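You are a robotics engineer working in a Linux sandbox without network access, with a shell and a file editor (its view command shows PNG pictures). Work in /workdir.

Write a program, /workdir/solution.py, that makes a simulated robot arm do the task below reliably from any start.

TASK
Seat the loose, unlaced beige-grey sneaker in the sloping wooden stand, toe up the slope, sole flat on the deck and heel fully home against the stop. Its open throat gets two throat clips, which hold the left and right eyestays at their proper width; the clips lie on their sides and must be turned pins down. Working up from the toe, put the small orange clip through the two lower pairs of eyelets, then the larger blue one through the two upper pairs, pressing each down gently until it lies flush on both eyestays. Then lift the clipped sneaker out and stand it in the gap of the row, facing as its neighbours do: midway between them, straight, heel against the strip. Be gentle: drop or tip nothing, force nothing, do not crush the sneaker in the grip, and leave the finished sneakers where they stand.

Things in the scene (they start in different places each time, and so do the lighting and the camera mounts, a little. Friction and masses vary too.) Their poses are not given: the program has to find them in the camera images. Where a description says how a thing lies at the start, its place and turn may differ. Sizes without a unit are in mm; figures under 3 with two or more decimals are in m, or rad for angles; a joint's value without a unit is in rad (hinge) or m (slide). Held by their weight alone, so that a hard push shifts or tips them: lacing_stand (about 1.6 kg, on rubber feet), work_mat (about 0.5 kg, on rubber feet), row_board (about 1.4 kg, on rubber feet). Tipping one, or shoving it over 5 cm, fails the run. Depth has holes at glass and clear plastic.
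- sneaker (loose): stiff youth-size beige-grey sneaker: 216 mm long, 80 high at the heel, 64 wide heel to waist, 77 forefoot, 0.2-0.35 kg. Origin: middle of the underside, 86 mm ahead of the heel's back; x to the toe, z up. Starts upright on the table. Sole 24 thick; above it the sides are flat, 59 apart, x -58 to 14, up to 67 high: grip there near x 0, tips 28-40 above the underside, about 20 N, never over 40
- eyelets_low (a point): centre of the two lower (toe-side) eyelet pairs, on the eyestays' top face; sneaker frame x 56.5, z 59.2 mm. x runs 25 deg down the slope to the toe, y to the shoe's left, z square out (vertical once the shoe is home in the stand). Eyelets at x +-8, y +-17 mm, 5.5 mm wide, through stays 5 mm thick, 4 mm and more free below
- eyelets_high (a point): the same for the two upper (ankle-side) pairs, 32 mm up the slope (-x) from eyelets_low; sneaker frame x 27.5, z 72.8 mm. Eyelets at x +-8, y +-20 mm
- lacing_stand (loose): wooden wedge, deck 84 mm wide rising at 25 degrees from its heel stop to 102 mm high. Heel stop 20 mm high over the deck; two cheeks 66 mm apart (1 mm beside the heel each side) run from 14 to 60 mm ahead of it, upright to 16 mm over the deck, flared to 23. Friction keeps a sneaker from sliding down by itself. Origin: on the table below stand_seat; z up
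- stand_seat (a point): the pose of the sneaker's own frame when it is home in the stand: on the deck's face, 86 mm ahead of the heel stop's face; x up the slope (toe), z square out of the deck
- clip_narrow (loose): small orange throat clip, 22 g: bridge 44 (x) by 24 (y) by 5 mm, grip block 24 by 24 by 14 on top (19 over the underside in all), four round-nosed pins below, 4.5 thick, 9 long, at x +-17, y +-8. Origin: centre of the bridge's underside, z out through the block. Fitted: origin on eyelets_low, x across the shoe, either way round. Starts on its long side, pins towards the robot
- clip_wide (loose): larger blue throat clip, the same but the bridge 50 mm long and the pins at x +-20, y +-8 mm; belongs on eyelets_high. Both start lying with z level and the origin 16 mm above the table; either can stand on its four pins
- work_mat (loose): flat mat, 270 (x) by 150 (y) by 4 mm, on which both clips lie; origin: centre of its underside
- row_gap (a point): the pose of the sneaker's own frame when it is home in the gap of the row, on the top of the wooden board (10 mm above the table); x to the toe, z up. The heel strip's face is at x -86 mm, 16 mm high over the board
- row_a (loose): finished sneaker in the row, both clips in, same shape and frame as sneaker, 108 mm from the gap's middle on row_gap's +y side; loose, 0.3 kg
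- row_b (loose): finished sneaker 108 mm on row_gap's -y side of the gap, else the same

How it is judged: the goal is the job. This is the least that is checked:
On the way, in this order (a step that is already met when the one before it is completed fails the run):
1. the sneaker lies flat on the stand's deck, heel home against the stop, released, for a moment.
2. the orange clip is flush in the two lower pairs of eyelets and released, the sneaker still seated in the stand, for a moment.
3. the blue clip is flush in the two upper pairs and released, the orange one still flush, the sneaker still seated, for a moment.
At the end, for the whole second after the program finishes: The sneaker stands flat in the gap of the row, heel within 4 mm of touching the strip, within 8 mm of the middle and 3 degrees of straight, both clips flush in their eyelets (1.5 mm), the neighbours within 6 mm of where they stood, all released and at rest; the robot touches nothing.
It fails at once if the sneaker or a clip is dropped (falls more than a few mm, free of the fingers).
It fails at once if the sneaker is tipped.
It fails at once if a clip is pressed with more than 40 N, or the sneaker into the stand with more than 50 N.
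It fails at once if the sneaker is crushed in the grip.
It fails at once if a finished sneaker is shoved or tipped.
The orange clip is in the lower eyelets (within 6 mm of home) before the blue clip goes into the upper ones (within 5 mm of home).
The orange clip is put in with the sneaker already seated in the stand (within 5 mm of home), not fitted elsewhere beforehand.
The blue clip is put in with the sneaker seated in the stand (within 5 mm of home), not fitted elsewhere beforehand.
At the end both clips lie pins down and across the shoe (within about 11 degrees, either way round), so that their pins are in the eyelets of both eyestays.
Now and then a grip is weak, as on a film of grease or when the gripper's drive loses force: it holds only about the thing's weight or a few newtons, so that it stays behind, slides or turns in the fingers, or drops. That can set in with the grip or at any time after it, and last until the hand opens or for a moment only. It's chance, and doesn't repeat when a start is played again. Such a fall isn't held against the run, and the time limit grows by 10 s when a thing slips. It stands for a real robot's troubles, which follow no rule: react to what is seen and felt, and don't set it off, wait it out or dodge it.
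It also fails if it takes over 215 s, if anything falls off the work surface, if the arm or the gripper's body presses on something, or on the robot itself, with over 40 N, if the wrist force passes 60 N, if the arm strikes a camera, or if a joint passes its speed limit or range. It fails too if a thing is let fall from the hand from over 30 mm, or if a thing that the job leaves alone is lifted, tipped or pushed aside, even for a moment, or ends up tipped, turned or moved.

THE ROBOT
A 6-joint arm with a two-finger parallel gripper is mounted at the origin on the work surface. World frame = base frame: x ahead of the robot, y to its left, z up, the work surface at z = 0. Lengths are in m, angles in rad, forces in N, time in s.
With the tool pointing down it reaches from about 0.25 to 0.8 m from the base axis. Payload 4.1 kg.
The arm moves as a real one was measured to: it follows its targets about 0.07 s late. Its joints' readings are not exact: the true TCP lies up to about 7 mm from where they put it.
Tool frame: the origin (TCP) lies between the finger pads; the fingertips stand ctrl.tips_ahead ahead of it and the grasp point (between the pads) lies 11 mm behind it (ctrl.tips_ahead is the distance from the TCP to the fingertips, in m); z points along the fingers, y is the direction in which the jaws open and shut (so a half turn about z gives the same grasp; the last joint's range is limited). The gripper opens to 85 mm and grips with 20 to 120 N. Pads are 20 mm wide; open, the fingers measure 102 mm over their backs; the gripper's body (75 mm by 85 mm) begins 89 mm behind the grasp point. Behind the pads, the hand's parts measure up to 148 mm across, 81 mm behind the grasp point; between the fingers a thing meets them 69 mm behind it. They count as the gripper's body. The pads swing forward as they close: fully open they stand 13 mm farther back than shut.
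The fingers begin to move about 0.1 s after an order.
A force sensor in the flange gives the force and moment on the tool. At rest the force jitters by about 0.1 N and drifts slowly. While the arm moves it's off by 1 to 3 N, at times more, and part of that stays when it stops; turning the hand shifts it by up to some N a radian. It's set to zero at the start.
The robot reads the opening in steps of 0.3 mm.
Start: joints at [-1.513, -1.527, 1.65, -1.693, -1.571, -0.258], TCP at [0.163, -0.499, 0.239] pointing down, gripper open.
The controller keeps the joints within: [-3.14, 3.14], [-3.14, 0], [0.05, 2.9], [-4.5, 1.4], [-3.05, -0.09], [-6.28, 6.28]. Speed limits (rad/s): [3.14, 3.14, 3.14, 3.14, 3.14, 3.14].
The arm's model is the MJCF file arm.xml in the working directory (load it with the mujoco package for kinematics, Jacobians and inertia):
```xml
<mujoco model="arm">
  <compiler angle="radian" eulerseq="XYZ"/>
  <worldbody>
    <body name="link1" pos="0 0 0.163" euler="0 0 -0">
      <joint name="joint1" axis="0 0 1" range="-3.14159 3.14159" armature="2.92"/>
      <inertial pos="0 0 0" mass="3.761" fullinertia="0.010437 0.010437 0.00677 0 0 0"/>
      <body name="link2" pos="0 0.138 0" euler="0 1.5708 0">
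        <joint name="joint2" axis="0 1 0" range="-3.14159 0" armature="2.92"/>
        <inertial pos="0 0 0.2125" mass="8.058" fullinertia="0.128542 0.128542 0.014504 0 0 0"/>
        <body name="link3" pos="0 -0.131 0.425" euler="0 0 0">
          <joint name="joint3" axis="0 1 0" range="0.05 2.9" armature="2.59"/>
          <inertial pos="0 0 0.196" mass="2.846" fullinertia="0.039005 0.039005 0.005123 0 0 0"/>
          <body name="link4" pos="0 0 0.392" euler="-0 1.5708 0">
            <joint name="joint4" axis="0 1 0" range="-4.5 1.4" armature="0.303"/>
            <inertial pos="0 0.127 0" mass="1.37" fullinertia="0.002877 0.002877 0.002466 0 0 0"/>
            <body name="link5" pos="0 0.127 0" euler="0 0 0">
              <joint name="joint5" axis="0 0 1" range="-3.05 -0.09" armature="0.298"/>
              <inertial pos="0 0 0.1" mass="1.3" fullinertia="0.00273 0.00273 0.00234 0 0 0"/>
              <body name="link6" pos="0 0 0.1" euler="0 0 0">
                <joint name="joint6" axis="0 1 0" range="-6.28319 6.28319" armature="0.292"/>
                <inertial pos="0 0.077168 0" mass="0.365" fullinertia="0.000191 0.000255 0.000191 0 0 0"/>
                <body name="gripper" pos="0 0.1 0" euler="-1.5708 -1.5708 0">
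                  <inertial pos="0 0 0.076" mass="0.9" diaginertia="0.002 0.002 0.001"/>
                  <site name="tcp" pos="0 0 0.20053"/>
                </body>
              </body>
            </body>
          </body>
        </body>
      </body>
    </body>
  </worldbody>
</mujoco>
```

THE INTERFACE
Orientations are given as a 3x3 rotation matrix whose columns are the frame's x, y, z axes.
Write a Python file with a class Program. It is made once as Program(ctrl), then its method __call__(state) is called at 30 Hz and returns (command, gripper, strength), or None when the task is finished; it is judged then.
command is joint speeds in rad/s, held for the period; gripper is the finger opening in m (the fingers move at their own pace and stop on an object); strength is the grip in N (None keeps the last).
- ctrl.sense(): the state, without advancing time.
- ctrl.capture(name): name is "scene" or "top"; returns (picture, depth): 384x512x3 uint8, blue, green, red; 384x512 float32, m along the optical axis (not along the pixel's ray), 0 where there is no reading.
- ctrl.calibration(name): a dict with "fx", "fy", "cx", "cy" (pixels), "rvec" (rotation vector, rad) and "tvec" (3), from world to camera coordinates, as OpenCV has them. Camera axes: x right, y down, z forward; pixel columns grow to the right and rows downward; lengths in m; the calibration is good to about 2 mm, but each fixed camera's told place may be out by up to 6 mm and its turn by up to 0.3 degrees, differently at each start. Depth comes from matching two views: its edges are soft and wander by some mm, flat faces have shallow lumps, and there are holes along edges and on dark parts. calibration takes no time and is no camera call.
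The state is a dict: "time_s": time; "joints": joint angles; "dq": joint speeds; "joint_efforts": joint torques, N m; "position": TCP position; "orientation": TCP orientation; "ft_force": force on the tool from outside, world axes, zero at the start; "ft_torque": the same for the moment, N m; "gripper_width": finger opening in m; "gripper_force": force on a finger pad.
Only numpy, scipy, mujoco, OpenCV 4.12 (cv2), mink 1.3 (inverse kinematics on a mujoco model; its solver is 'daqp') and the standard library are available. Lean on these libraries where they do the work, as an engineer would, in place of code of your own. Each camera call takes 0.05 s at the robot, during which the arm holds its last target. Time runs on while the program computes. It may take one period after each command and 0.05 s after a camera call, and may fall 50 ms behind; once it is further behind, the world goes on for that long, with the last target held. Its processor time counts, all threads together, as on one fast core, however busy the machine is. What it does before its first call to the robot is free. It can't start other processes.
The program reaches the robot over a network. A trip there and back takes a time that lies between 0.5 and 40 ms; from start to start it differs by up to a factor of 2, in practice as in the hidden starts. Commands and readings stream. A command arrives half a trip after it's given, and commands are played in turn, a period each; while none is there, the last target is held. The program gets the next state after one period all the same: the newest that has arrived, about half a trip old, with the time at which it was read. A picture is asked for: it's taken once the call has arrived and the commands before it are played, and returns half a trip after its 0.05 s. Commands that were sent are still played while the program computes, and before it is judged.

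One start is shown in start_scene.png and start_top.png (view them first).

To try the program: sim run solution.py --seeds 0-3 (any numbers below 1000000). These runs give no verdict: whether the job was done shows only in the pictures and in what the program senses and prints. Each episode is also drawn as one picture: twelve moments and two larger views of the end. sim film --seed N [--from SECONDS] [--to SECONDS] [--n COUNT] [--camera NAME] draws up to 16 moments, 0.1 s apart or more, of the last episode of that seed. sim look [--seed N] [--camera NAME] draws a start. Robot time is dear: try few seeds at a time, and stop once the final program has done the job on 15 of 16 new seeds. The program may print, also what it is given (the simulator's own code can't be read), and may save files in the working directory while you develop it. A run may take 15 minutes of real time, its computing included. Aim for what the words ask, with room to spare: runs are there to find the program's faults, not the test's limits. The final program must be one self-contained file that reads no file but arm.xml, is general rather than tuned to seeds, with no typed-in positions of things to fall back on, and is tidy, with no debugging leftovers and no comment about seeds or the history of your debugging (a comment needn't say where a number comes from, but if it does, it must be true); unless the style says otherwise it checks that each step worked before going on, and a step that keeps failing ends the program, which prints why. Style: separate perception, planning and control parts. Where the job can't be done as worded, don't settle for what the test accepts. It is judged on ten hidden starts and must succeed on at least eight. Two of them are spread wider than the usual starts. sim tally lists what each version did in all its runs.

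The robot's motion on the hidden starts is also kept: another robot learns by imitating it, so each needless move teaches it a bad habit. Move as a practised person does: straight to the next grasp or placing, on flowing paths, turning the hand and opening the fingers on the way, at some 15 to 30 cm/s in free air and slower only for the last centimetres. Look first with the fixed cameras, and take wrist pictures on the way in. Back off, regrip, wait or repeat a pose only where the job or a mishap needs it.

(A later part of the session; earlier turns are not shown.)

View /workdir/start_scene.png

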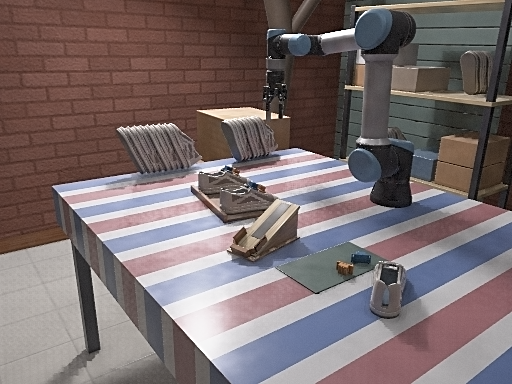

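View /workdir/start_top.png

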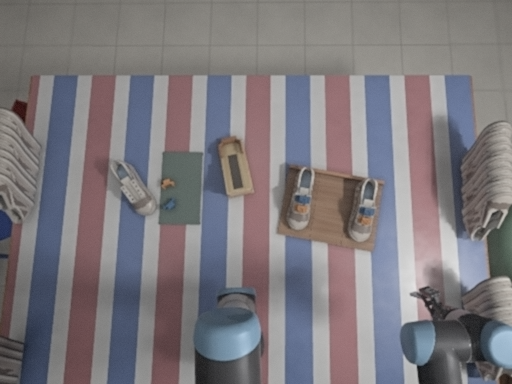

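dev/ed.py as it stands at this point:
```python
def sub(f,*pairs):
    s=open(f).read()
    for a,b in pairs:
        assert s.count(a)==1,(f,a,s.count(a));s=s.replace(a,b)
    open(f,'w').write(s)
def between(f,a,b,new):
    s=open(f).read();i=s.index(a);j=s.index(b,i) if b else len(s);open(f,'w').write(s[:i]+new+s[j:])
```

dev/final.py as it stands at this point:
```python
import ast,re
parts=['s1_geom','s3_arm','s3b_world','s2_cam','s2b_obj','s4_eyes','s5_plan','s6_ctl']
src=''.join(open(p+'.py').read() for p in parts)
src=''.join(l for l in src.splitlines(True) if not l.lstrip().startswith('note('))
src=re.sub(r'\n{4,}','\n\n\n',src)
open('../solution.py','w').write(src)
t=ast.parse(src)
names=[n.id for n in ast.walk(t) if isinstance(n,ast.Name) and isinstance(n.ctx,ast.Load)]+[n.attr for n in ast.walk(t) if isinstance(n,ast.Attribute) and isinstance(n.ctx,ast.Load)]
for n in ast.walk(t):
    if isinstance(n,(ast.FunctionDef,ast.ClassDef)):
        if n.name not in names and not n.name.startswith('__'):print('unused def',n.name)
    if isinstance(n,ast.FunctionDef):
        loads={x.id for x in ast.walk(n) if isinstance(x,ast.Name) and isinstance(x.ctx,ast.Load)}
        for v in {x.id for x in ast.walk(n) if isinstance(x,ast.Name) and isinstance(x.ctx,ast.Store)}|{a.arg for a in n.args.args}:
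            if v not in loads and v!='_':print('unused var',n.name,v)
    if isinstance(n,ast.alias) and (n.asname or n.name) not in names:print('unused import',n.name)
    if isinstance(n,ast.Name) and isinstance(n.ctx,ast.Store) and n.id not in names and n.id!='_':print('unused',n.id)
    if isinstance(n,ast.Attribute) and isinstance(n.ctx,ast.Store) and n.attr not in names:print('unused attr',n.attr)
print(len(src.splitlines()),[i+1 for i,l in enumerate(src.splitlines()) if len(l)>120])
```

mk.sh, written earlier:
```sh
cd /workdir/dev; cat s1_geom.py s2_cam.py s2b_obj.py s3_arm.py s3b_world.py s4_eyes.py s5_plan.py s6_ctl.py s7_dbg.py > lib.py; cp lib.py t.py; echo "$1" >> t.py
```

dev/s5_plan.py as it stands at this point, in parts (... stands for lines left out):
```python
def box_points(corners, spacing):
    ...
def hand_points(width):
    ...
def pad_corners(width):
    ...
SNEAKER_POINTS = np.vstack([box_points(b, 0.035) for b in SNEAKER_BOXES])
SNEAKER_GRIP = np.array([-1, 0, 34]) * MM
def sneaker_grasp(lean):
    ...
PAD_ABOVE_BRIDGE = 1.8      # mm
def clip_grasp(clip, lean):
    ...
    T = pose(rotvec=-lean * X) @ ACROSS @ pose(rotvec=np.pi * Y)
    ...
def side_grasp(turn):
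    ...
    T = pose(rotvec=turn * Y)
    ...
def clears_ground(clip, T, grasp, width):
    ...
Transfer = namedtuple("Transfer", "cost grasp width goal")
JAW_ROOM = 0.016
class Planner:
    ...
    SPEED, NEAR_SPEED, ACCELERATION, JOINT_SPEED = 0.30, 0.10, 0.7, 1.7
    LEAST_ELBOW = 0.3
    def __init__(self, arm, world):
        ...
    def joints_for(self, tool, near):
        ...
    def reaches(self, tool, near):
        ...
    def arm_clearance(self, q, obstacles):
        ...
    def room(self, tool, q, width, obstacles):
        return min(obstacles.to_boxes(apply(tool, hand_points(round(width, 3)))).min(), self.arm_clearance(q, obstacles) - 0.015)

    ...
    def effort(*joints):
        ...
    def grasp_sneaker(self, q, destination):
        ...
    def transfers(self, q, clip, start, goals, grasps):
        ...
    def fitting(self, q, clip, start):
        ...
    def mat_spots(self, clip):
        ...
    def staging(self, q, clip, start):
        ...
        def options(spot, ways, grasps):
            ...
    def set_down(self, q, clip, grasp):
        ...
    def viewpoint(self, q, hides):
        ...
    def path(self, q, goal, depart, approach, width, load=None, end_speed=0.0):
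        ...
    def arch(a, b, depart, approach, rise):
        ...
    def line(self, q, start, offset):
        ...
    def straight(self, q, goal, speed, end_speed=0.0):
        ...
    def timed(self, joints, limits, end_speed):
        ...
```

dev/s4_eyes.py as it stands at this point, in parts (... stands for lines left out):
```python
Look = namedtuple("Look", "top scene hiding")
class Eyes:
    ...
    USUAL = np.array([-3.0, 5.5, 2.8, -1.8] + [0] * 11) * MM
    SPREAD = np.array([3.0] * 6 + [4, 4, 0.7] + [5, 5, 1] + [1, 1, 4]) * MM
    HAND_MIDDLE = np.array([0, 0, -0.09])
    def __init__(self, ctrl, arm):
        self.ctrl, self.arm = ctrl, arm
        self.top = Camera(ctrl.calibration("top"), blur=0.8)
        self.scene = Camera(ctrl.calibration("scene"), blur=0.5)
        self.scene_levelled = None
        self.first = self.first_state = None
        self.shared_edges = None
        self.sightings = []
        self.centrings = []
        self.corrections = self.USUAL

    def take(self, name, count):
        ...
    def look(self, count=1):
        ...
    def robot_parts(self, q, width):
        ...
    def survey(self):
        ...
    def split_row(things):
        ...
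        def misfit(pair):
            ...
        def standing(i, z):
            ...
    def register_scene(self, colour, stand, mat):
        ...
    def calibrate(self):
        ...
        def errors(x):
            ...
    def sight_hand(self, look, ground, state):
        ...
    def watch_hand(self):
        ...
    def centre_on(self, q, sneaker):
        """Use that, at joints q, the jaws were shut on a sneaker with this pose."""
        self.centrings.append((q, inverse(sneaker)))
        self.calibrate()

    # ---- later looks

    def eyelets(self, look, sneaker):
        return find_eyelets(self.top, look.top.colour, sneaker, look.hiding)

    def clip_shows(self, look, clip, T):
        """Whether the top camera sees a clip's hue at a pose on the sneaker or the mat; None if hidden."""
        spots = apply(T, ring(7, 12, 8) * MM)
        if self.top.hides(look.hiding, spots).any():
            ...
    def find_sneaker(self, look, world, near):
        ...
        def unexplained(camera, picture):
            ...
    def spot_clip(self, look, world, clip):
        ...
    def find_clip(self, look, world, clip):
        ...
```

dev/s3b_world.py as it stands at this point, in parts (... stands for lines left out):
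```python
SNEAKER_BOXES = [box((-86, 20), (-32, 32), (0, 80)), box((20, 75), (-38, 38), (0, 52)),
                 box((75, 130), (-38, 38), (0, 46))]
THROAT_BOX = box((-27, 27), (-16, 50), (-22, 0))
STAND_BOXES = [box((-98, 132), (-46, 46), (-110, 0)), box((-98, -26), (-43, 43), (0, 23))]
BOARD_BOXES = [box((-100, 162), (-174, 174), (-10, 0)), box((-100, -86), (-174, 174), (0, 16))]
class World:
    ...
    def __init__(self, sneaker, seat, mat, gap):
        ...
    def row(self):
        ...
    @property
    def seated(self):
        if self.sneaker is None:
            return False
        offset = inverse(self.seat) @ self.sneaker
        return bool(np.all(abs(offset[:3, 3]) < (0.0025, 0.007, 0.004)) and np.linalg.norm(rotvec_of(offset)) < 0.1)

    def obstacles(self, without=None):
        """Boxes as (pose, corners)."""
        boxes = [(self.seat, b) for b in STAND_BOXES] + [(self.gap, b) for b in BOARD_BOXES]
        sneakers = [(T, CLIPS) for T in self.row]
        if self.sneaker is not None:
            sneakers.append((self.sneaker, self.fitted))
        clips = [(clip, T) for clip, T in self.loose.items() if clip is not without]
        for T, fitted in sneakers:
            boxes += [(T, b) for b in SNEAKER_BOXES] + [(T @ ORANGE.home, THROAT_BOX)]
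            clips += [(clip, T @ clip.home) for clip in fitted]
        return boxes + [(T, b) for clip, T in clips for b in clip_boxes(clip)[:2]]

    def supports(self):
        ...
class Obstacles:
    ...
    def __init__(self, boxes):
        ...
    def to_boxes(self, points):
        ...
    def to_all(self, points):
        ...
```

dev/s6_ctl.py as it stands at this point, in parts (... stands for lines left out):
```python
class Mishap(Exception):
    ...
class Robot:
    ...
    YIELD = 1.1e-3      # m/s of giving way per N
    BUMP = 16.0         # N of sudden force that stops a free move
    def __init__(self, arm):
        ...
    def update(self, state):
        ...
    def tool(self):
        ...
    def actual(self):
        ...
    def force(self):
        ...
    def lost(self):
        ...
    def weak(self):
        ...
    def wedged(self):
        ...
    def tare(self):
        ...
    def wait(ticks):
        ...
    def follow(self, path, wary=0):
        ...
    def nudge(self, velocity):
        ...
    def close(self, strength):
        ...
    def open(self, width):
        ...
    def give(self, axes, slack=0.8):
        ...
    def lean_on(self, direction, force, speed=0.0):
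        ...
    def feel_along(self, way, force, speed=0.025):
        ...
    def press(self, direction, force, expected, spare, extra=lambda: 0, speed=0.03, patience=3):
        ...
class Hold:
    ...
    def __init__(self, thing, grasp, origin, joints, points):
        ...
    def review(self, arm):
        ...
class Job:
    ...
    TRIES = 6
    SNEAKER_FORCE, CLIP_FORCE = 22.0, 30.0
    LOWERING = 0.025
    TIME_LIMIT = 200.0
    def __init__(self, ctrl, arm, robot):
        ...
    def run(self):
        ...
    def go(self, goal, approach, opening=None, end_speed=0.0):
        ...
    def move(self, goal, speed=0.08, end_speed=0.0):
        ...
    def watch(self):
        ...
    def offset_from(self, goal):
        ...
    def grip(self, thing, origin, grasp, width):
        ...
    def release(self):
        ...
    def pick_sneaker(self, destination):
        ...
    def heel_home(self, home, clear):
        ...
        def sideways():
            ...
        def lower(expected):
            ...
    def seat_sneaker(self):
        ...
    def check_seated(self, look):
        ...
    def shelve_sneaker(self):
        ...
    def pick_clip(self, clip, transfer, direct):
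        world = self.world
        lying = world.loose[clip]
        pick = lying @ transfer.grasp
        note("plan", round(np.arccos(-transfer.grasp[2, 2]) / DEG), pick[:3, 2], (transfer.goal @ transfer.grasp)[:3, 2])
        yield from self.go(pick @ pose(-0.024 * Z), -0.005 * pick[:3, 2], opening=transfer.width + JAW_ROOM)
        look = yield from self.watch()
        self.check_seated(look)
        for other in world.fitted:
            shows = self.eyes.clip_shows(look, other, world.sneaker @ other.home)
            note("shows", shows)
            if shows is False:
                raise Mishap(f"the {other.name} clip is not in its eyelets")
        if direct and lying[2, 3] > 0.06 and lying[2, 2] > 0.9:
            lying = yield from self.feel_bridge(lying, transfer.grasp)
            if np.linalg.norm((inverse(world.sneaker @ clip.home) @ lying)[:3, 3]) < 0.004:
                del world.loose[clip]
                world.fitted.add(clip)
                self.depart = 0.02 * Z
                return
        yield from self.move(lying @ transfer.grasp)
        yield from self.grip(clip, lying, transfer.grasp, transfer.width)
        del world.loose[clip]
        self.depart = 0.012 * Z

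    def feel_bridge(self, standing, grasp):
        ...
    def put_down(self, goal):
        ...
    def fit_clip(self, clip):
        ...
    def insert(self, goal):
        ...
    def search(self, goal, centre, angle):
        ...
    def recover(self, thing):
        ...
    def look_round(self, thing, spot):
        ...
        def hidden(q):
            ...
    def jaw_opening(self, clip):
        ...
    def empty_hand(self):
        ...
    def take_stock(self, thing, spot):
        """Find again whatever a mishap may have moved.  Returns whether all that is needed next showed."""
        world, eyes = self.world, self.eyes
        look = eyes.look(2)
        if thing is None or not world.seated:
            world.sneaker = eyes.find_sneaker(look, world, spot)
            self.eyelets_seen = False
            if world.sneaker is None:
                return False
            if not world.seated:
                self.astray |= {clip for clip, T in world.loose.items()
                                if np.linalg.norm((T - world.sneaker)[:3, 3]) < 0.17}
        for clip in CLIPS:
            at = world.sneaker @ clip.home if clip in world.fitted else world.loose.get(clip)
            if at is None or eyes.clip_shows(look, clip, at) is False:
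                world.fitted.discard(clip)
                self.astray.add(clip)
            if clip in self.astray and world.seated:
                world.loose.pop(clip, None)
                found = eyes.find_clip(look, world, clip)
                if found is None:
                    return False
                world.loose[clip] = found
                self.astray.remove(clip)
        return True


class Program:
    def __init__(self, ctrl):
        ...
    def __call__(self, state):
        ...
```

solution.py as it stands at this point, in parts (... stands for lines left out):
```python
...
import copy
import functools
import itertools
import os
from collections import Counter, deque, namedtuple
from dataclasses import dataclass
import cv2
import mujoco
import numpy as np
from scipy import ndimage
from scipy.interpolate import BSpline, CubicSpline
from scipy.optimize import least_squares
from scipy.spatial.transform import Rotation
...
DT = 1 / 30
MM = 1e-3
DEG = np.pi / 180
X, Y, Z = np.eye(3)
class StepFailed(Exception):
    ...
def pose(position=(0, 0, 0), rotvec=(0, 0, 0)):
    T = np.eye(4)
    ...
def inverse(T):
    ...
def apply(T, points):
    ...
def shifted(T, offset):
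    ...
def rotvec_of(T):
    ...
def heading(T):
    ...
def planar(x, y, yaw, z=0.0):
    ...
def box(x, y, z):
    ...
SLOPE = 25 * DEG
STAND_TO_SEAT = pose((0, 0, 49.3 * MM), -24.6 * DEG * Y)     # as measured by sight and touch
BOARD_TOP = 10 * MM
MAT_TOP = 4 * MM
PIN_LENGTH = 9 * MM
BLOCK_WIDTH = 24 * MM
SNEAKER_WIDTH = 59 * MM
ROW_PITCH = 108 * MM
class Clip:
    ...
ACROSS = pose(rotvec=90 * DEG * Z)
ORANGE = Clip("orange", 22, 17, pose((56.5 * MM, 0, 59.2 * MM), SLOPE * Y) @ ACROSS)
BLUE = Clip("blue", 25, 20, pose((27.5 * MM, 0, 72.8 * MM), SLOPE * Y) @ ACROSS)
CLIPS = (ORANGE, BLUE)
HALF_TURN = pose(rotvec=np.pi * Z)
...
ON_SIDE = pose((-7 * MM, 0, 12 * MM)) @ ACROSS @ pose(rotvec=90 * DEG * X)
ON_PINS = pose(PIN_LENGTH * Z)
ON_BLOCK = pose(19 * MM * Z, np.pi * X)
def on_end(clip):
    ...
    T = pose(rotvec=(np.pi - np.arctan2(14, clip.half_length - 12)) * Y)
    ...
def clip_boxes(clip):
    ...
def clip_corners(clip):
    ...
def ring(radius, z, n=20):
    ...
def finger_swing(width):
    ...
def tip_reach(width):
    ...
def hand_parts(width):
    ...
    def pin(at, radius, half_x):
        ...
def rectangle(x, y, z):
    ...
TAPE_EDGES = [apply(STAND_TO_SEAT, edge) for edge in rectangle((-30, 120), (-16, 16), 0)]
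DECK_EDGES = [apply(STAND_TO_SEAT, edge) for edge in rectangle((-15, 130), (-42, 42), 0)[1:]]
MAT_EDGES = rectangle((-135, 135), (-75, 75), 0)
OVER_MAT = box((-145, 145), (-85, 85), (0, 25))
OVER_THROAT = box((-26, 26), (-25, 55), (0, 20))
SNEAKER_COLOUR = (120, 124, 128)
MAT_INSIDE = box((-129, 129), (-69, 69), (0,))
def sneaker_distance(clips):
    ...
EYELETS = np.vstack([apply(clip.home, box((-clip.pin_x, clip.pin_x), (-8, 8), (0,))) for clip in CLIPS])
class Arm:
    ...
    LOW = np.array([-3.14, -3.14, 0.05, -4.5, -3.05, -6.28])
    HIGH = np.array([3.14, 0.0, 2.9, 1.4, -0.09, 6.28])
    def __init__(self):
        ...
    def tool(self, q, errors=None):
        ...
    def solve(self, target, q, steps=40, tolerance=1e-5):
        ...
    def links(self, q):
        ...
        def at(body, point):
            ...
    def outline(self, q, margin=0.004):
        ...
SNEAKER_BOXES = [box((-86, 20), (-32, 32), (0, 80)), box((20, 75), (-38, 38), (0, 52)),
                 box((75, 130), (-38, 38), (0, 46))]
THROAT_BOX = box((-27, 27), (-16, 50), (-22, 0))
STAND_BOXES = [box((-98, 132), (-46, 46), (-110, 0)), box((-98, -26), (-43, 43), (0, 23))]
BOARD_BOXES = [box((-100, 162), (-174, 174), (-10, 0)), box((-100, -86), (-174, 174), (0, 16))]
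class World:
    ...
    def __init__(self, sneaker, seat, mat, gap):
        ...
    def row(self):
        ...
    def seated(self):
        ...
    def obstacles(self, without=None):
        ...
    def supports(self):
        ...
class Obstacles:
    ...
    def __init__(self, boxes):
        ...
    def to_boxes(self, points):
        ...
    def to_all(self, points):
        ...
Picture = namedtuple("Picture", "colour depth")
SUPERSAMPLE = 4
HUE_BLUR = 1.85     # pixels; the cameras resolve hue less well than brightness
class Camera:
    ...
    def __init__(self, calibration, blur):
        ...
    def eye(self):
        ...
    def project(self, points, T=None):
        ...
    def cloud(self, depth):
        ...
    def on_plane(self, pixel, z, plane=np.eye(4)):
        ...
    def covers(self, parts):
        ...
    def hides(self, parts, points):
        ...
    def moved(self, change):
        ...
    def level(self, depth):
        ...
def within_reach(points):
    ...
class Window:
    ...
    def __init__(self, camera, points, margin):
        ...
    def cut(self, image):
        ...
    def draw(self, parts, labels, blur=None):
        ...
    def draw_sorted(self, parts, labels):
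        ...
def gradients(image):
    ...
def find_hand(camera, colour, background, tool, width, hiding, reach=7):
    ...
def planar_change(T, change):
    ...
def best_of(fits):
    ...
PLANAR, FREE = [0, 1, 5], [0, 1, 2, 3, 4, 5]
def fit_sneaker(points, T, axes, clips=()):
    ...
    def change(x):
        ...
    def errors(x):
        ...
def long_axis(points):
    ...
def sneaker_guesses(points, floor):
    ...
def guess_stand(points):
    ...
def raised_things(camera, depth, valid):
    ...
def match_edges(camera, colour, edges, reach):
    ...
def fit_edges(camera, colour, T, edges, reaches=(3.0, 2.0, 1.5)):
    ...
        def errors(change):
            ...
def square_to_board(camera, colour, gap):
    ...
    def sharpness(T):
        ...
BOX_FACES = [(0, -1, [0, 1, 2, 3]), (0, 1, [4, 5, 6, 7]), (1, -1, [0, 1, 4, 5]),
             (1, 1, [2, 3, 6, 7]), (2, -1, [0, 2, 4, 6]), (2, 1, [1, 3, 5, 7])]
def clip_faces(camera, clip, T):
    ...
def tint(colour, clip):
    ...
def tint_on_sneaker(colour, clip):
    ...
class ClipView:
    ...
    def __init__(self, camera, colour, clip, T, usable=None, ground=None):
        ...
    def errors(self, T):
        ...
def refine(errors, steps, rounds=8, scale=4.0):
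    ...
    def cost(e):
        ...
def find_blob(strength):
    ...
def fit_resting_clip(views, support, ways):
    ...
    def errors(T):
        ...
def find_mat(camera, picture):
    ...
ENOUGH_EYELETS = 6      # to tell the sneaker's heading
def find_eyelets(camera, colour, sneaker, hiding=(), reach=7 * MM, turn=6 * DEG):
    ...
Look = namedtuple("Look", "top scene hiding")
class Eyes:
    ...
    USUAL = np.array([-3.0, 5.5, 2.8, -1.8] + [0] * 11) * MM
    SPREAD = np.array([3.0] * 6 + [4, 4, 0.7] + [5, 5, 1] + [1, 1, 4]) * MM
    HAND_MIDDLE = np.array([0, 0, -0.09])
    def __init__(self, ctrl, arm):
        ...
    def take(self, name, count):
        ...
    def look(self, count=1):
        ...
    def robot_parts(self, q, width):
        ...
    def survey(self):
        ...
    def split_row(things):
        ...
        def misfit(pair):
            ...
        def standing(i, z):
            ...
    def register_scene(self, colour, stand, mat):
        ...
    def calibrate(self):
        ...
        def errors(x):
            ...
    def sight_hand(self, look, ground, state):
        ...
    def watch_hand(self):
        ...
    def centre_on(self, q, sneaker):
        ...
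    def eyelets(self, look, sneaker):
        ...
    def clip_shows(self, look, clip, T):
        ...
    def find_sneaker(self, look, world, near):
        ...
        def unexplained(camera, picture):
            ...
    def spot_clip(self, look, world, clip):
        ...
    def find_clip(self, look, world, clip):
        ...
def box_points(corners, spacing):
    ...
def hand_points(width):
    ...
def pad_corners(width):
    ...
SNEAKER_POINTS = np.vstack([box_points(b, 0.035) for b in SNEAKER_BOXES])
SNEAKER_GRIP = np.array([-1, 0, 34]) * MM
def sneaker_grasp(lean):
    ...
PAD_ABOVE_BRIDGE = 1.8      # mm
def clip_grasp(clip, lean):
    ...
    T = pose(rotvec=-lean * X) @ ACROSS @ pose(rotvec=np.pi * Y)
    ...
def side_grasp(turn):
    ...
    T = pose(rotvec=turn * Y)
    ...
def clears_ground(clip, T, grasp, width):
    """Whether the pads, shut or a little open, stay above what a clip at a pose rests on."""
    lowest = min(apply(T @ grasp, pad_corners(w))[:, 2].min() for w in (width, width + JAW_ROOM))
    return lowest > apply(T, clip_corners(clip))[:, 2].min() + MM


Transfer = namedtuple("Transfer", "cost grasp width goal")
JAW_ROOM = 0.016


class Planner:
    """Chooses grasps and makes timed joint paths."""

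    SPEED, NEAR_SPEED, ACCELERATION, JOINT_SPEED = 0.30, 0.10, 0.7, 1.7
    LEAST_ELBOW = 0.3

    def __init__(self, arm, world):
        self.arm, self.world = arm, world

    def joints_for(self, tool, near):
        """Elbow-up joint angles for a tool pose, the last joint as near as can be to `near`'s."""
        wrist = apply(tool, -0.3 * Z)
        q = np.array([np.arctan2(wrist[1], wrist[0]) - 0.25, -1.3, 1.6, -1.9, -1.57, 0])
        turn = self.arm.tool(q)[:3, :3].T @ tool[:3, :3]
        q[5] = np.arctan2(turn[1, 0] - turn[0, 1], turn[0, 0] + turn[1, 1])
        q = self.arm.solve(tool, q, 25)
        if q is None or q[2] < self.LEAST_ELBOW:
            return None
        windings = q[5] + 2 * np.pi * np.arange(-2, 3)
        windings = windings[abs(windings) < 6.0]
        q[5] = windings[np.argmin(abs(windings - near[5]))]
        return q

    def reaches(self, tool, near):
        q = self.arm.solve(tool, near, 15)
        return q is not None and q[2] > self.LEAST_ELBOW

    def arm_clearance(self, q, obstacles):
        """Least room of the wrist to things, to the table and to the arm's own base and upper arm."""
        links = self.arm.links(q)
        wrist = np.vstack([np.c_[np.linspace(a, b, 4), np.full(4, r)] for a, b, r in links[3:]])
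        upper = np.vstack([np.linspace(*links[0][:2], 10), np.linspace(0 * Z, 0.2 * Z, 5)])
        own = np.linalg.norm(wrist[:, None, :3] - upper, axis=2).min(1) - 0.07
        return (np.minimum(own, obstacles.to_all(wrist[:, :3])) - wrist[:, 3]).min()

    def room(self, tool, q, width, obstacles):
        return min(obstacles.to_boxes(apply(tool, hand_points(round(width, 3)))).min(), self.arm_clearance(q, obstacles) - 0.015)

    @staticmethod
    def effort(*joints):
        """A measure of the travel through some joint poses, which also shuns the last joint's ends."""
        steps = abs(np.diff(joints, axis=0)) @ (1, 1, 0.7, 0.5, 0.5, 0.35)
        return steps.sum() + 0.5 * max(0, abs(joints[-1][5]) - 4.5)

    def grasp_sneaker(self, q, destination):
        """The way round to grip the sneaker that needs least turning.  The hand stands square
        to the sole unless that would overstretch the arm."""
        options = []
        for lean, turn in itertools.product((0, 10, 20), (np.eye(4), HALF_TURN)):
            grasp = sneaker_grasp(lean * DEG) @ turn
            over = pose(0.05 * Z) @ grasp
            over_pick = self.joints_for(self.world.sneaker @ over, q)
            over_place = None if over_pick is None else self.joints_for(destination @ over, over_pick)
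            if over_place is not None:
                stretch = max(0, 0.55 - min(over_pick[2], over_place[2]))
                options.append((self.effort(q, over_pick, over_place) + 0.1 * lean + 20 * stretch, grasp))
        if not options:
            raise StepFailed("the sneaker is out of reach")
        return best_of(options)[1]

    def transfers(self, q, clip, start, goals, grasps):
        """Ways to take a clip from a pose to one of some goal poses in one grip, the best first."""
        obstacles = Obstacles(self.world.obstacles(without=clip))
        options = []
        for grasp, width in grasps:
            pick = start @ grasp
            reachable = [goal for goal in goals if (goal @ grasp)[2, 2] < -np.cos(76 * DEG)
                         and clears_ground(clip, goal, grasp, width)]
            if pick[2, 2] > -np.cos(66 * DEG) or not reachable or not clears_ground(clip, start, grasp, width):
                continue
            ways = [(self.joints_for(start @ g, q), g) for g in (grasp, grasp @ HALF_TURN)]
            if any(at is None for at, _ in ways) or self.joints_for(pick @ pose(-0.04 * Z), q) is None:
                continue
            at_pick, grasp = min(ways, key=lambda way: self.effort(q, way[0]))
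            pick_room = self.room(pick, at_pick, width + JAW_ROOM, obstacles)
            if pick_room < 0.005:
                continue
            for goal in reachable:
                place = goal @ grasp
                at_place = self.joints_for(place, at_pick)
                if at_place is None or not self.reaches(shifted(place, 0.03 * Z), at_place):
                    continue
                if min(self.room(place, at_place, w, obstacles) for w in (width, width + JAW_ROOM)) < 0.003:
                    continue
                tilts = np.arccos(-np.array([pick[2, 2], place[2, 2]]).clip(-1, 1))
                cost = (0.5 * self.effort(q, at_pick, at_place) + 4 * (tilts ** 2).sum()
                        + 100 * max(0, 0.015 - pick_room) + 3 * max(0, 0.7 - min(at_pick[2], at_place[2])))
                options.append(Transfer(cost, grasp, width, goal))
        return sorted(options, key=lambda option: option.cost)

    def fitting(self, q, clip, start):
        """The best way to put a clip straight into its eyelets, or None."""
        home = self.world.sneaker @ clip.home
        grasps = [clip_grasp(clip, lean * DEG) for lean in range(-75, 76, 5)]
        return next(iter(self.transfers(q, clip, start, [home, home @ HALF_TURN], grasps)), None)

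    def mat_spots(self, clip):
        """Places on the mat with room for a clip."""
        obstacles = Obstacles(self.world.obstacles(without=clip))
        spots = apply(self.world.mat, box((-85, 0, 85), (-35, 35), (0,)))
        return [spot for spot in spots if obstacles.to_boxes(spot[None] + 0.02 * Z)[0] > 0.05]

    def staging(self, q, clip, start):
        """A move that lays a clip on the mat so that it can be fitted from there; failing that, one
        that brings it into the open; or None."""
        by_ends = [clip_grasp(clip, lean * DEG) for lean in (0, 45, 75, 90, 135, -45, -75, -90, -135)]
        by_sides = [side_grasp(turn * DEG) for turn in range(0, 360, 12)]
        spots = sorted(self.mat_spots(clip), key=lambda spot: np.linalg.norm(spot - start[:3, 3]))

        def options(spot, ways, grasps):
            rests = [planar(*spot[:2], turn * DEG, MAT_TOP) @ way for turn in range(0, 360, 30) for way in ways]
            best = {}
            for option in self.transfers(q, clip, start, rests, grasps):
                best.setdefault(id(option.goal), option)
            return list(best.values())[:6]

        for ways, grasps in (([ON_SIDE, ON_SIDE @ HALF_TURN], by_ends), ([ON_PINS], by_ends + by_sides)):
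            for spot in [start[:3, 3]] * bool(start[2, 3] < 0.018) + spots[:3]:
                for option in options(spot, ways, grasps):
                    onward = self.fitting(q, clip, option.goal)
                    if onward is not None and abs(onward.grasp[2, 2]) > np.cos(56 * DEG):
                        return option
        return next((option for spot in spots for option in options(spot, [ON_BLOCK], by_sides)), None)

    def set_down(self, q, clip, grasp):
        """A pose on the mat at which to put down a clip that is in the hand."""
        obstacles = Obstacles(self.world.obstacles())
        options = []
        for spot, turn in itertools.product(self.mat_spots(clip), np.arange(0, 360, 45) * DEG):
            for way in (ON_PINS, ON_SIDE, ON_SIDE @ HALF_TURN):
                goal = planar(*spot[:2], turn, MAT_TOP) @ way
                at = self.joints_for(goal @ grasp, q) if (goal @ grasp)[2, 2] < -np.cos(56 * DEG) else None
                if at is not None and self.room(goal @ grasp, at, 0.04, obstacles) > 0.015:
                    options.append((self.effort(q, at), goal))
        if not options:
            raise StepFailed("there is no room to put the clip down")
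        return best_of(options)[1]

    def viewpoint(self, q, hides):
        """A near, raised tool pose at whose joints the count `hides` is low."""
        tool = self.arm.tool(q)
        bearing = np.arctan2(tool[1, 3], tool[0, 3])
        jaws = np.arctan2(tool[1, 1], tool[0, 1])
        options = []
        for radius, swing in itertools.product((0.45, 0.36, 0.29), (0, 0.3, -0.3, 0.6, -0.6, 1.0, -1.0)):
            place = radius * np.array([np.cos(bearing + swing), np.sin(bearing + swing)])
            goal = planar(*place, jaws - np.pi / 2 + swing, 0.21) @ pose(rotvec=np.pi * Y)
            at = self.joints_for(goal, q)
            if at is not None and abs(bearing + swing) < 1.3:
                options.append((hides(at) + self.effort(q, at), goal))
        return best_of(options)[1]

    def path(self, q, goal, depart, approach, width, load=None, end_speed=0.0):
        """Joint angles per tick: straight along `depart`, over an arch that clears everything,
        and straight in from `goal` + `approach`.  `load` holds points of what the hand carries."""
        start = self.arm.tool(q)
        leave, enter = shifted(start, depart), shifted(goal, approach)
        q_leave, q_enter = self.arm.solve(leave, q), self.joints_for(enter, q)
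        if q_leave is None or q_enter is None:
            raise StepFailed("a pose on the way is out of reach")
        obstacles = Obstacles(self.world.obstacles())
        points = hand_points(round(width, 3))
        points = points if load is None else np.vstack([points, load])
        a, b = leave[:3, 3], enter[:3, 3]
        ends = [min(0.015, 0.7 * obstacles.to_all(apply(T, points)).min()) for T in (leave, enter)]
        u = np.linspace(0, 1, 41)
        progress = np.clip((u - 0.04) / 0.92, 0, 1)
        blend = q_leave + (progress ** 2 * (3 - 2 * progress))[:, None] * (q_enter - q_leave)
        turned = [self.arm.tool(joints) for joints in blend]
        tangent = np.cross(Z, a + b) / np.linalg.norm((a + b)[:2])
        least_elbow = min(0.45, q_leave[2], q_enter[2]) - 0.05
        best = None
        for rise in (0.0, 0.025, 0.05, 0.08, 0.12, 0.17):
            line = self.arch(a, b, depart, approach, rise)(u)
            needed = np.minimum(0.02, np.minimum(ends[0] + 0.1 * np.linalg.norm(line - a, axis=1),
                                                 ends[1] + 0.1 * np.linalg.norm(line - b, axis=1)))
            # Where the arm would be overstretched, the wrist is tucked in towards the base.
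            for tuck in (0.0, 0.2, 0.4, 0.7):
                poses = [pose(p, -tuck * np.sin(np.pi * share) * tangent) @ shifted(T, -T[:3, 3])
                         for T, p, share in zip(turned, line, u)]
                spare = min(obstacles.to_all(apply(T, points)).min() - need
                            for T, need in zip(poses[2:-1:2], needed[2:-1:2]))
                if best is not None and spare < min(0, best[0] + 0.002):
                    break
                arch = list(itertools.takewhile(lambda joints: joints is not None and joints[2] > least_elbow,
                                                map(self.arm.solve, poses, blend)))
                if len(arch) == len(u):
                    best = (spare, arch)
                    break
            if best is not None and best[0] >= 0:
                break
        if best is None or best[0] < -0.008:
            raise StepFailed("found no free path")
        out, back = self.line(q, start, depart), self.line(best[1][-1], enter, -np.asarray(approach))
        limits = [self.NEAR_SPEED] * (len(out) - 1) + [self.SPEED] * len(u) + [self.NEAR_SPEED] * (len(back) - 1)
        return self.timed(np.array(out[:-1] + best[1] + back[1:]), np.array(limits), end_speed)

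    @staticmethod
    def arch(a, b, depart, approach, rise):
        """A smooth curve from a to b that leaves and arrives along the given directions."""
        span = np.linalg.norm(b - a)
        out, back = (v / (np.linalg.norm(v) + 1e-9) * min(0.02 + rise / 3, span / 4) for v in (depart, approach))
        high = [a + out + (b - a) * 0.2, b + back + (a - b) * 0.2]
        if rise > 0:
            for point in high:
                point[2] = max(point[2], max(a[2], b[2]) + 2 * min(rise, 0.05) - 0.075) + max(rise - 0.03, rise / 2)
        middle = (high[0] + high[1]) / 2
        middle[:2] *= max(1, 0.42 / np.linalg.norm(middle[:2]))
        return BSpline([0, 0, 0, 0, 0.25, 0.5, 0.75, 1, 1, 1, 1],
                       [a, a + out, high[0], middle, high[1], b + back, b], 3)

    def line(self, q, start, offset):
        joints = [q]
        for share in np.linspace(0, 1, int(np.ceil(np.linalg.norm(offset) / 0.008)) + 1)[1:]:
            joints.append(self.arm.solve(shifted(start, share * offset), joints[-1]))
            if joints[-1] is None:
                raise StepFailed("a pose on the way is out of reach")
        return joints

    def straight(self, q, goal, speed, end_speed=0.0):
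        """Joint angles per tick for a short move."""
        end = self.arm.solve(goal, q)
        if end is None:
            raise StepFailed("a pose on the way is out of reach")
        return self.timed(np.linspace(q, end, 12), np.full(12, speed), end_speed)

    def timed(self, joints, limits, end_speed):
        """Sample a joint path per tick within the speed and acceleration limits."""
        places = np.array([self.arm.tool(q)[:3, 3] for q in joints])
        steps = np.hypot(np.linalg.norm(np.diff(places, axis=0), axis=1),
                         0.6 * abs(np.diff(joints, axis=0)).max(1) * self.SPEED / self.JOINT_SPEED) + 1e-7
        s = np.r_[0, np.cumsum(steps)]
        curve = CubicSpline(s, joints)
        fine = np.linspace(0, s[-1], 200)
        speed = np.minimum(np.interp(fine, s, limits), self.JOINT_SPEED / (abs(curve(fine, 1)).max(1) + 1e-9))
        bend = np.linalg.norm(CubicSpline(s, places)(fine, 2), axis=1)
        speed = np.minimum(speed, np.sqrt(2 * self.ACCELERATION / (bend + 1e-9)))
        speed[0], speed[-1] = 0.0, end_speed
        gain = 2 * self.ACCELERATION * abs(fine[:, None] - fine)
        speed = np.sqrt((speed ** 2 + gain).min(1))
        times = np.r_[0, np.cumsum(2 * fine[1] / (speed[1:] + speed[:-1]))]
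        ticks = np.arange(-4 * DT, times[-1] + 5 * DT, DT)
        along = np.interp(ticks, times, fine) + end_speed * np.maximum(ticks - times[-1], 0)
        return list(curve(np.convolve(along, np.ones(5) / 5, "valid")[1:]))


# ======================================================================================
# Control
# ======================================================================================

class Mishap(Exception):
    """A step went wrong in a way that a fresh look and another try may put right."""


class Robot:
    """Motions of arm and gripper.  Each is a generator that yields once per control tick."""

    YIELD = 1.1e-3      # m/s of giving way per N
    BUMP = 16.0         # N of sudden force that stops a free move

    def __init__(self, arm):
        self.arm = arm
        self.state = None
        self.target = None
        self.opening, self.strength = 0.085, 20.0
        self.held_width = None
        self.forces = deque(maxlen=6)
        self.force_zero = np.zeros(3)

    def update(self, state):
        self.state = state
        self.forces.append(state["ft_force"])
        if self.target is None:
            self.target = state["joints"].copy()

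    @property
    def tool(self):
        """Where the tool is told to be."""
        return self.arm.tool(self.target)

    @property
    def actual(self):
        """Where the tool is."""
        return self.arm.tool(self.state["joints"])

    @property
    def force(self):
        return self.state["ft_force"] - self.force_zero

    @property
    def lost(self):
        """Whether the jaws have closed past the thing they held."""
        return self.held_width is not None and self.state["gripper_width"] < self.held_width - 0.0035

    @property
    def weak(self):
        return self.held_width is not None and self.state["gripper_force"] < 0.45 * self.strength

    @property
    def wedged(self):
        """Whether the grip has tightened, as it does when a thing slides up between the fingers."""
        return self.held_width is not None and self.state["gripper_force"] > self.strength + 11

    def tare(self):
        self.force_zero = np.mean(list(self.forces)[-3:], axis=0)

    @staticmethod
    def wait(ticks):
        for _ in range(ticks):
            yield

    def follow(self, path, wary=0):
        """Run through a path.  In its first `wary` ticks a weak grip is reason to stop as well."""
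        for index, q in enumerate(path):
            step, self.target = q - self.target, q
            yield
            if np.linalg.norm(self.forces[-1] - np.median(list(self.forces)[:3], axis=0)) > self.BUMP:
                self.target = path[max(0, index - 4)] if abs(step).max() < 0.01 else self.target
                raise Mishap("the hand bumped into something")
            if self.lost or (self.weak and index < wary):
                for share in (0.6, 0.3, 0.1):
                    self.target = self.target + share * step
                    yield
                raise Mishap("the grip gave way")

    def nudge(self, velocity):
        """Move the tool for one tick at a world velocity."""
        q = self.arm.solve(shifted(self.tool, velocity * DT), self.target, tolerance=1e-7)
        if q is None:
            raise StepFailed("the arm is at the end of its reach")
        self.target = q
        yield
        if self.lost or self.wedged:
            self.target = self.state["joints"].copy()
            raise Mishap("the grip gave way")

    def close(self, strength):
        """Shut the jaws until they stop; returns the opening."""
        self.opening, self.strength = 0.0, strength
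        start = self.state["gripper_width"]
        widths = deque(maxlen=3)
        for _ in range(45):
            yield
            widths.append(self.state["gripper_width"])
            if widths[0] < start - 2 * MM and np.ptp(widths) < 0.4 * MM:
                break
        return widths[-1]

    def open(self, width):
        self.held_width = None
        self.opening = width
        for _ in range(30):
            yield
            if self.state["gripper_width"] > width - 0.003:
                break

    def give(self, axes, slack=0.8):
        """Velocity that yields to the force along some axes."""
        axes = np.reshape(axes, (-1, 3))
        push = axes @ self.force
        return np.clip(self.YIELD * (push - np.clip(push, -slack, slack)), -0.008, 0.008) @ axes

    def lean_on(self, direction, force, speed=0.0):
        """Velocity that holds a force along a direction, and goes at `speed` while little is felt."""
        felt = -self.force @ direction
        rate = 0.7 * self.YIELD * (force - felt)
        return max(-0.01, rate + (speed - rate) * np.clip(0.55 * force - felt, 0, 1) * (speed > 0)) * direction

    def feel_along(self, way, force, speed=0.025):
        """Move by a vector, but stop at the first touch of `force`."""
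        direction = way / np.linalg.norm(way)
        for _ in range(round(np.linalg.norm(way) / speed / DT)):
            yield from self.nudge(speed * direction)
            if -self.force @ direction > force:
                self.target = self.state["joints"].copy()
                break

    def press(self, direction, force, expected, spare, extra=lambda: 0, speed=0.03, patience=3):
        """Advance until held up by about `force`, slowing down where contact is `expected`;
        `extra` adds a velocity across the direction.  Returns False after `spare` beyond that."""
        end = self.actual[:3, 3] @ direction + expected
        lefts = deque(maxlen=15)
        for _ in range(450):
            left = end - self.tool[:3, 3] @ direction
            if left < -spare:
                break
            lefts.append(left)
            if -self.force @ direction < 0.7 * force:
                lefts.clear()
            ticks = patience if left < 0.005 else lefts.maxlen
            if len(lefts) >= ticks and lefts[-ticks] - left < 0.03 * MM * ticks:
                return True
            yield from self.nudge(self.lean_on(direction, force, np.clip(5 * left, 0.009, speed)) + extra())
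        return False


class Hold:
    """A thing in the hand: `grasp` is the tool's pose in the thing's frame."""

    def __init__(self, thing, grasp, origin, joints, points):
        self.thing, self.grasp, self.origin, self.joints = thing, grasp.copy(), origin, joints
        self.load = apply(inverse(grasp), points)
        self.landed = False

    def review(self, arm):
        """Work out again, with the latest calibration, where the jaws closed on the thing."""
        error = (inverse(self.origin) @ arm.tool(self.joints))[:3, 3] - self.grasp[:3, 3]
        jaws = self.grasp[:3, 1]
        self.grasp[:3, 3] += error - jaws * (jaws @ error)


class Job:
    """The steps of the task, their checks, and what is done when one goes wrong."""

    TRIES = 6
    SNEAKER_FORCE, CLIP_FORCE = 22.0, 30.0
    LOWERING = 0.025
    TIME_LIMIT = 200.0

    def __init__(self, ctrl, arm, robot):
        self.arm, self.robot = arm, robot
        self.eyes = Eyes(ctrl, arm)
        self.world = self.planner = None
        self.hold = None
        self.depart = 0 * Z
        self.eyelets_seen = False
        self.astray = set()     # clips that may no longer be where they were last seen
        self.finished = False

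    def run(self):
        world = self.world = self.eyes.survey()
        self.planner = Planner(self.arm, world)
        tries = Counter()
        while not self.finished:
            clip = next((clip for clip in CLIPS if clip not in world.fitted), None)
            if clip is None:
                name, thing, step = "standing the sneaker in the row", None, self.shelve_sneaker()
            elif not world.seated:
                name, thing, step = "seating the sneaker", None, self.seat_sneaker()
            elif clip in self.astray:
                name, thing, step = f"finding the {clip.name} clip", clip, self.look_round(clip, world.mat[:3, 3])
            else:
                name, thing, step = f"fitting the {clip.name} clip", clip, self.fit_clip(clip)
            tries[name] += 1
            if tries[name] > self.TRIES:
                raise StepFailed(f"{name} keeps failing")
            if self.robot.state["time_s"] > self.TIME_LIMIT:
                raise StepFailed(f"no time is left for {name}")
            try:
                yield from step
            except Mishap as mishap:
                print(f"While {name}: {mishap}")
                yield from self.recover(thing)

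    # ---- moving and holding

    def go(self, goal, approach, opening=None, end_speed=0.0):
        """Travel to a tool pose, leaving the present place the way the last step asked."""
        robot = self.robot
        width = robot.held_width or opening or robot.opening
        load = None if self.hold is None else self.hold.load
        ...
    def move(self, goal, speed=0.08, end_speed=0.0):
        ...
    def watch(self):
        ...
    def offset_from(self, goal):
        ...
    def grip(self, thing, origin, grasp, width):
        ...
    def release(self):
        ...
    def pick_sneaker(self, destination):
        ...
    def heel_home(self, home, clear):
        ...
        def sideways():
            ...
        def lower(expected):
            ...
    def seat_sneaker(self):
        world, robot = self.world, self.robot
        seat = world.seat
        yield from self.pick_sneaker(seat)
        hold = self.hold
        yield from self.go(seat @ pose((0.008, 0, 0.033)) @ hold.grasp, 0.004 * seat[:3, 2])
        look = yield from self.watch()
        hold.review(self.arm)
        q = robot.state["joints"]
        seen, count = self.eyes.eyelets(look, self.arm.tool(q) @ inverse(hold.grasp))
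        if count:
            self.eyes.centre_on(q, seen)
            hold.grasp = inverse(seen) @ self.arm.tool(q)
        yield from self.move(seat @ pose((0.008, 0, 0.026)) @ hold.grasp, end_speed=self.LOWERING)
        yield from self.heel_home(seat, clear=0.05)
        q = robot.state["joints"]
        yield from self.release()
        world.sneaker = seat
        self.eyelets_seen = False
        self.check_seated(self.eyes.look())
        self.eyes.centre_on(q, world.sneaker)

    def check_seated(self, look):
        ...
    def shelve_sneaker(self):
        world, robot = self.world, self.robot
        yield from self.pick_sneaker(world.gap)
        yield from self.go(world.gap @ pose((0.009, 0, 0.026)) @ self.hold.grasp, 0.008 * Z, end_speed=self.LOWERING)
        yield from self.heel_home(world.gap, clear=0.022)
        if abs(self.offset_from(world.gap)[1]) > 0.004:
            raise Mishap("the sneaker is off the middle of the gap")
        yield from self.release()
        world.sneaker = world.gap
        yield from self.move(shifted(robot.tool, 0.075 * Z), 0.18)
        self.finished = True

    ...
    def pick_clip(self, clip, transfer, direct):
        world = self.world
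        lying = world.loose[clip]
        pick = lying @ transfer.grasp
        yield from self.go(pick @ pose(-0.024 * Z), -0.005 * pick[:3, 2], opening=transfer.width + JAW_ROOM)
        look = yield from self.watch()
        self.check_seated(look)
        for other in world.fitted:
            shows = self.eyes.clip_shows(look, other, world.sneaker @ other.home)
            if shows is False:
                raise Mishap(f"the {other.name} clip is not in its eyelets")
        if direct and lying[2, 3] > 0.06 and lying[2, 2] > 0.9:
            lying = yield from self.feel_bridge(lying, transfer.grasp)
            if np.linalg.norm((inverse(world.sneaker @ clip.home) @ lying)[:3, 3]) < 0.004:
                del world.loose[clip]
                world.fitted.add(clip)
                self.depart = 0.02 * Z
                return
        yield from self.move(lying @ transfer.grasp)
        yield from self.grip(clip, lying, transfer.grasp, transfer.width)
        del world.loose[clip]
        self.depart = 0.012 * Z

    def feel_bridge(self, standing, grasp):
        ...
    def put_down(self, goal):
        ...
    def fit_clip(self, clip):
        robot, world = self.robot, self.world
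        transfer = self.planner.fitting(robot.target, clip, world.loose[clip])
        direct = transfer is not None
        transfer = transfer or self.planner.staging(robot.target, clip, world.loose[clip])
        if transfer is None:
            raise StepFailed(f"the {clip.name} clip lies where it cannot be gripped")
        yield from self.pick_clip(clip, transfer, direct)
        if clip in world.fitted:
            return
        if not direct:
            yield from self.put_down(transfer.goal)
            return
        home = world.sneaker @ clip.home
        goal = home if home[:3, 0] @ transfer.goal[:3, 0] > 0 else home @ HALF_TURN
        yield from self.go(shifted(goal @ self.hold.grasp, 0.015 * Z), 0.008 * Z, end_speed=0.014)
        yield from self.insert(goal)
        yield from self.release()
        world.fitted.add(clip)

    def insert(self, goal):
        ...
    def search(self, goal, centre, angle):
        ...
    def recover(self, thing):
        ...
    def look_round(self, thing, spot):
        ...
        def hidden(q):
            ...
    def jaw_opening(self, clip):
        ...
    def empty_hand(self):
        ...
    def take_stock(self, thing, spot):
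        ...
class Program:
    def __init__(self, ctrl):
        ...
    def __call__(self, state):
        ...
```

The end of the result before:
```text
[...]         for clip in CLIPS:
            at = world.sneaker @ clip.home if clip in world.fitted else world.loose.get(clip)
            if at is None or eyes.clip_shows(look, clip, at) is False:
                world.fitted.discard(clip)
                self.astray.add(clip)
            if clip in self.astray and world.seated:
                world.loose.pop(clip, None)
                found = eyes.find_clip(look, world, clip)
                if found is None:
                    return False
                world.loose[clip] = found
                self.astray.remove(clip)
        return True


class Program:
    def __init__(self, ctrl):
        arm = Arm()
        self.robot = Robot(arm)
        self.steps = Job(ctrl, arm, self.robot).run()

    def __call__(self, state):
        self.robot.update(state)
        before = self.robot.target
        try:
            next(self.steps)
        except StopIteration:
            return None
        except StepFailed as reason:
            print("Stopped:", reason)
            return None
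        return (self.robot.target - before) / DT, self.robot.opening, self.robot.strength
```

```bash
cd /workdir/dev; python - <<'E'
from ed import *
sub('s5_plan.py',('''        return min(obstacles.to_boxes(apply(tool, hand_points(round(width, 3)))).min(), self.arm_clearance(q, obstacles) - 0.015)''',
'''        """Clearance of hand and wrist; the wrist, being modelled more roughly, has to keep farther off."""
        hand = obstacles.to_boxes(apply(tool, hand_points(round(width, 3)))).min()
        return min(hand, self.arm_clearance(q, obstacles) - 0.015)'''))
sub('s4_eyes.py',('''    def eyelets(self, look, sneaker):
        return find_eyelets(self.top, look.top.colour, sneaker, look.hiding)''','''    def eyelets(self, look, sneaker, hiding=()):
        return find_eyelets(self.top, look.top.colour, sneaker, look.hiding + list(hiding))'''),
('''        self.ctrl, self.arm = ctrl, arm
''','''        self.ctrl, self.arm = ctrl, arm
        for count in range(3):      # build the distance fields before the clock starts
            sneaker_distance(CLIPS[:count])
'''))
sub('s3b_world.py',('''    def obstacles(self''','''    def clip_pose(self, clip):
        return self.sneaker @ clip.home if clip in self.fitted else self.loose.get(clip)

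    def obstacles(self'''))
sub('s6_ctl.py',('''            at = world.sneaker @ clip.home if clip in world.fitted else world.loose.get(clip)
''','''            at = world.clip_pose(clip)
'''),('''world.sneaker @ other.home)
            note''','''world.clip_pose(other))
            note'''),
('''                self.astray.remove(clip)
        return True''','''                self.astray.remove(clip)
        if thing is not None and world.seated:
            clips = [apply(world.clip_pose(clip), clip_corners(clip)) for clip in CLIPS]
            world.sneaker, _ = eyes.eyelets(look, world.sneaker, clips)
            note("again", (inverse(world.seat) @ world.sneaker)[:3, 3] / MM, _)
        return True'''))
E
sh mk.sh '
_grip = Job.grip
WRONG = {ORANGE: pose((.0022, .0025, 0)), BLUE: pose((0, 0, .014), 25 * DEG * X) @ pose((0, 0, -.014))}
def grip(self, thing, *a):
    yield from _grip(self, thing, *a)
    if thing in WRONG: self.hold.grasp = WRONG.pop(thing) @ self.hold.grasp
Job.grip = grip'
cd ..; sim run dev/t.py --seeds 102
```

```text
seed 102: ran (64.11 s, 1.05 s of it while the program computed)
  peaks (forces smoothed over 0.04 s; joint_speed as a share of its limit): {'wrist_N': 13.11, 'joint_speed': 0.55}
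  printed:
    0.00   clipfit [72, 443]
    0.00   clipfit [15, 143]
    5.24 width 57.9 27.1
    7.47   calib tts
    7.47   inhand [-3.2  0.4  0.5]
    7.47 held [-3.4 -0.2  1.5] [-0.2  0.  -0.4]
    7.91 down [ 7.7  0.  25.3]
    9.07 early [7.1 0.1 8.2] [-1.6  0.4  9. ]
    10.78 deck [49.9  0.2  7.8] [1.3 0.6 7.6]
    13.47 stop [6.3 0.1 9.1] [-4.8 -0.5  4.6]
    13.68 release [6.5 0.2 8.9] [-3.5 -0.2  3.6]
    While seating the sneaker: the sneaker came to rest where it was not expected
    13.68 recover
    16.38   sneaker 2.6 [611.5  85.3  48.6] [ -39.4    5.2 -173. ] [ 0.4 -0.   0.9]
    16.38   flat 2.7 [-18.4  -0.8   0. ] 0.3
    16.38 plan 55 [-0.5  0.2 -0.8] [ 0.8  0.  -0.6]
    18.05   calib ttss
    18.05 seated [ 1.1 -0.6  0.2] [-0.7  0.  -1.2] 0
    19.02 width 21.4 30.8
    22.35 stall [ 0.  -0.4  9.4] [-0.   0.2  5. ]
    26.05 sank [-0.9 -4.4  8.8] 9.9
    26.98 stall [-1.  -4.6  0.8] [-0.3  0.2  4.6]
    27.18 plan 45 [ 0.7 -0.2 -0.7] [ 0.7  0.  -0.7]
    29.17   calib ttssts
    29.17 shows True
    30.13 width 21.4 31.6
    33.20 stall [-0.  -0.4 11.5] [-0.   0.3  4.9]
    38.83 sank [ 2.   4.2 11. ] 13.4
    39.40 stall [ 2.1  3.8 10.3] [ 0.3 -0.7  5. ]
    41.60 sank [ 3.7 -2.3 12.8] 14.6
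    42.23 stall [ 3.7 -2.6 11.5] [-0.4  0.1  5.3]
    While fitting the blue clip: the pins found no eyelets
    42.57 recover
    46.87   clipfit [171, 302, 342, 225, 254, 316]
    46.87   found blue [609.9 202.6  13. ] [0. 0. 1.] [-0.5  2.4 73.5]
    46.87 again [ 1.3 -2.8  0.1] 4
    46.87 plan 0 [-0.  0. -1.] [ 0.  0. -1.]
    49.08   calib ttsstss
    49.08 shows None
    50.05 width 21.8 31.8
    53.18 stall [0.1 0.5 0.1] [-0.7  0.9  4.5]
    55.15 width 57.9 26.0
    57.72 down [ 9.2 -0.2 25.3]
    58.75 deck [ 8.9 -0.   2.9] [0.2 0.6 6.7]
    59.48 stop [ 0.3 -0.1  3.3] [-6.5  0.   1.7]
    59.68 release [ 0.3 -0.1  3.2] [-3.6 -0.1  3. ]
    59.68 yaw [-0.  -0.1 -0. ]
    60.78 DONE
    62.58 END [ 0.3  1.6 -1. ] [-0.1  1.9  0.1]
    saved 18
seed 102 drawn, picture: /workdir/pics/film_64_102.png
1 run
```

```bash
cd /workdir/dev; python - <<'E'
from ed import *
sub('s6_ctl.py',
('''        self.eyes.centre_on(q, world.sneaker)
''','''        self.eyes.centre_on(q, world.sneaker)
        self.report("the sneaker is seated", (inverse(seat) @ world.sneaker)[:3, 3])
'''),
('''        if abs(self.offset_from(world.gap)[1]) > 0.004:
            raise Mishap("the sneaker is off the middle of the gap")
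''','''        offset = self.offset_from(world.gap)
        if abs(offset[1]) > 0.004:
            raise Mishap("the sneaker is off the middle of the gap")
        self.report("the sneaker stands in the row", offset)
'''),
('''        yield from self.insert(goal)
''','''        yield from self.insert(goal)
        self.report(f"the {clip.name} clip is in", self.offset_from(goal))
'''),
('''            if np.linalg.norm((inverse(world.sneaker @ clip.home) @ lying)[:3, 3]) < 0.004:
''','''            offset = (inverse(world.sneaker @ clip.home) @ lying)[:3, 3]
            if np.linalg.norm(offset) < 0.004:
                self.report(f"the {clip.name} clip has sunk in by itself", offset)
'''),
('''    # ---- moving and holding
''','''    def report(self, news, offset):
        x, y, z = offset / MM
        print(f"{self.robot.state['time_s']:.1f} s: {news}, ({x:.1f}, {y:.1f}, {z:.1f}) mm from where expected")

    # ---- moving and holding
'''))
E
python final.py; sh mk.sh; cd ..; sim run solution.py --seeds 2001-2004
```

```text
unused def Program
1878 []
seed 2001: ran (35.51 s, 0.37 s of it while the program computed)
  peaks (forces smoothed over 0.04 s; joint_speed as a share of its limit): {'wrist_N': 8.32, 'joint_speed': 0.54}
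  printed:
    11.3 s: the sneaker is seated, (0.5, -0.9, -0.2) mm from where expected
    18.6 s: the orange clip is in, (-0.0, -0.7, 2.4) mm from where expected
    25.4 s: the blue clip is in, (-0.2, -1.0, 0.2) mm from where expected
    33.1 s: the sneaker stands in the row, (2.1, -0.1, -0.6) mm from where expected
seed 2002: ran (36.1 s, 0.42 s of it while the program computed)
  peaks (forces smoothed over 0.04 s; joint_speed as a share of its limit): {'wrist_N': 9.44, 'joint_speed': 0.54}
  printed:
    10.8 s: the sneaker is seated, (0.6, 0.5, -0.3) mm from where expected
    17.9 s: the orange clip is in, (0.0, -1.5, 2.4) mm from where expected
    26.1 s: the blue clip is in, (-0.0, 0.4, 0.1) mm from where expected
    33.7 s: the sneaker stands in the row, (0.7, -0.2, -0.3) mm from where expected
seed 2003: ran (34.71 s, 0.33 s of it while the program computed)
  peaks (forces smoothed over 0.04 s; joint_speed as a share of its limit): {'wrist_N': 5.99, 'joint_speed': 0.54}
  printed:
    11.1 s: the sneaker is seated, (-0.2, 1.5, 0.1) mm from where expected
    18.6 s: the orange clip is in, (0.1, -0.4, 0.6) mm from where expected
    25.7 s: the blue clip is in, (0.1, -0.3, 0.6) mm from where expected
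    32.3 s: the sneaker stands in the row, (0.7, -0.1, 0.1) mm from where expected
seed 2004: ran (35.11 s, 0.4 s of it while the program computed)
  peaks (forces smoothed over 0.04 s; joint_speed as a share of its limit): {'wrist_N': 8.28, 'joint_speed': 0.54}
  printed:
    10.1 s: the sneaker is seated, (1.1, -0.4, -0.5) mm from where expected
    17.4 s: the orange clip is in, (0.0, -0.7, 2.0) mm from where expected
    25.6 s: the blue clip is in, (-0.1, 0.2, -0.1) mm from where expected
    32.7 s: the sneaker stands in the row, (0.9, -0.2, 1.7) mm from where expected
seed 2001 drawn, picture: /workdir/pics/film_68_2001.png
seed 2002 drawn, picture: /workdir/pics/film_68_2002.png
seed 2003 drawn, picture: /workdir/pics/film_68_2003.png
seed 2004 drawn, picture: /workdir/pics/film_68_2004.png
4 run
```

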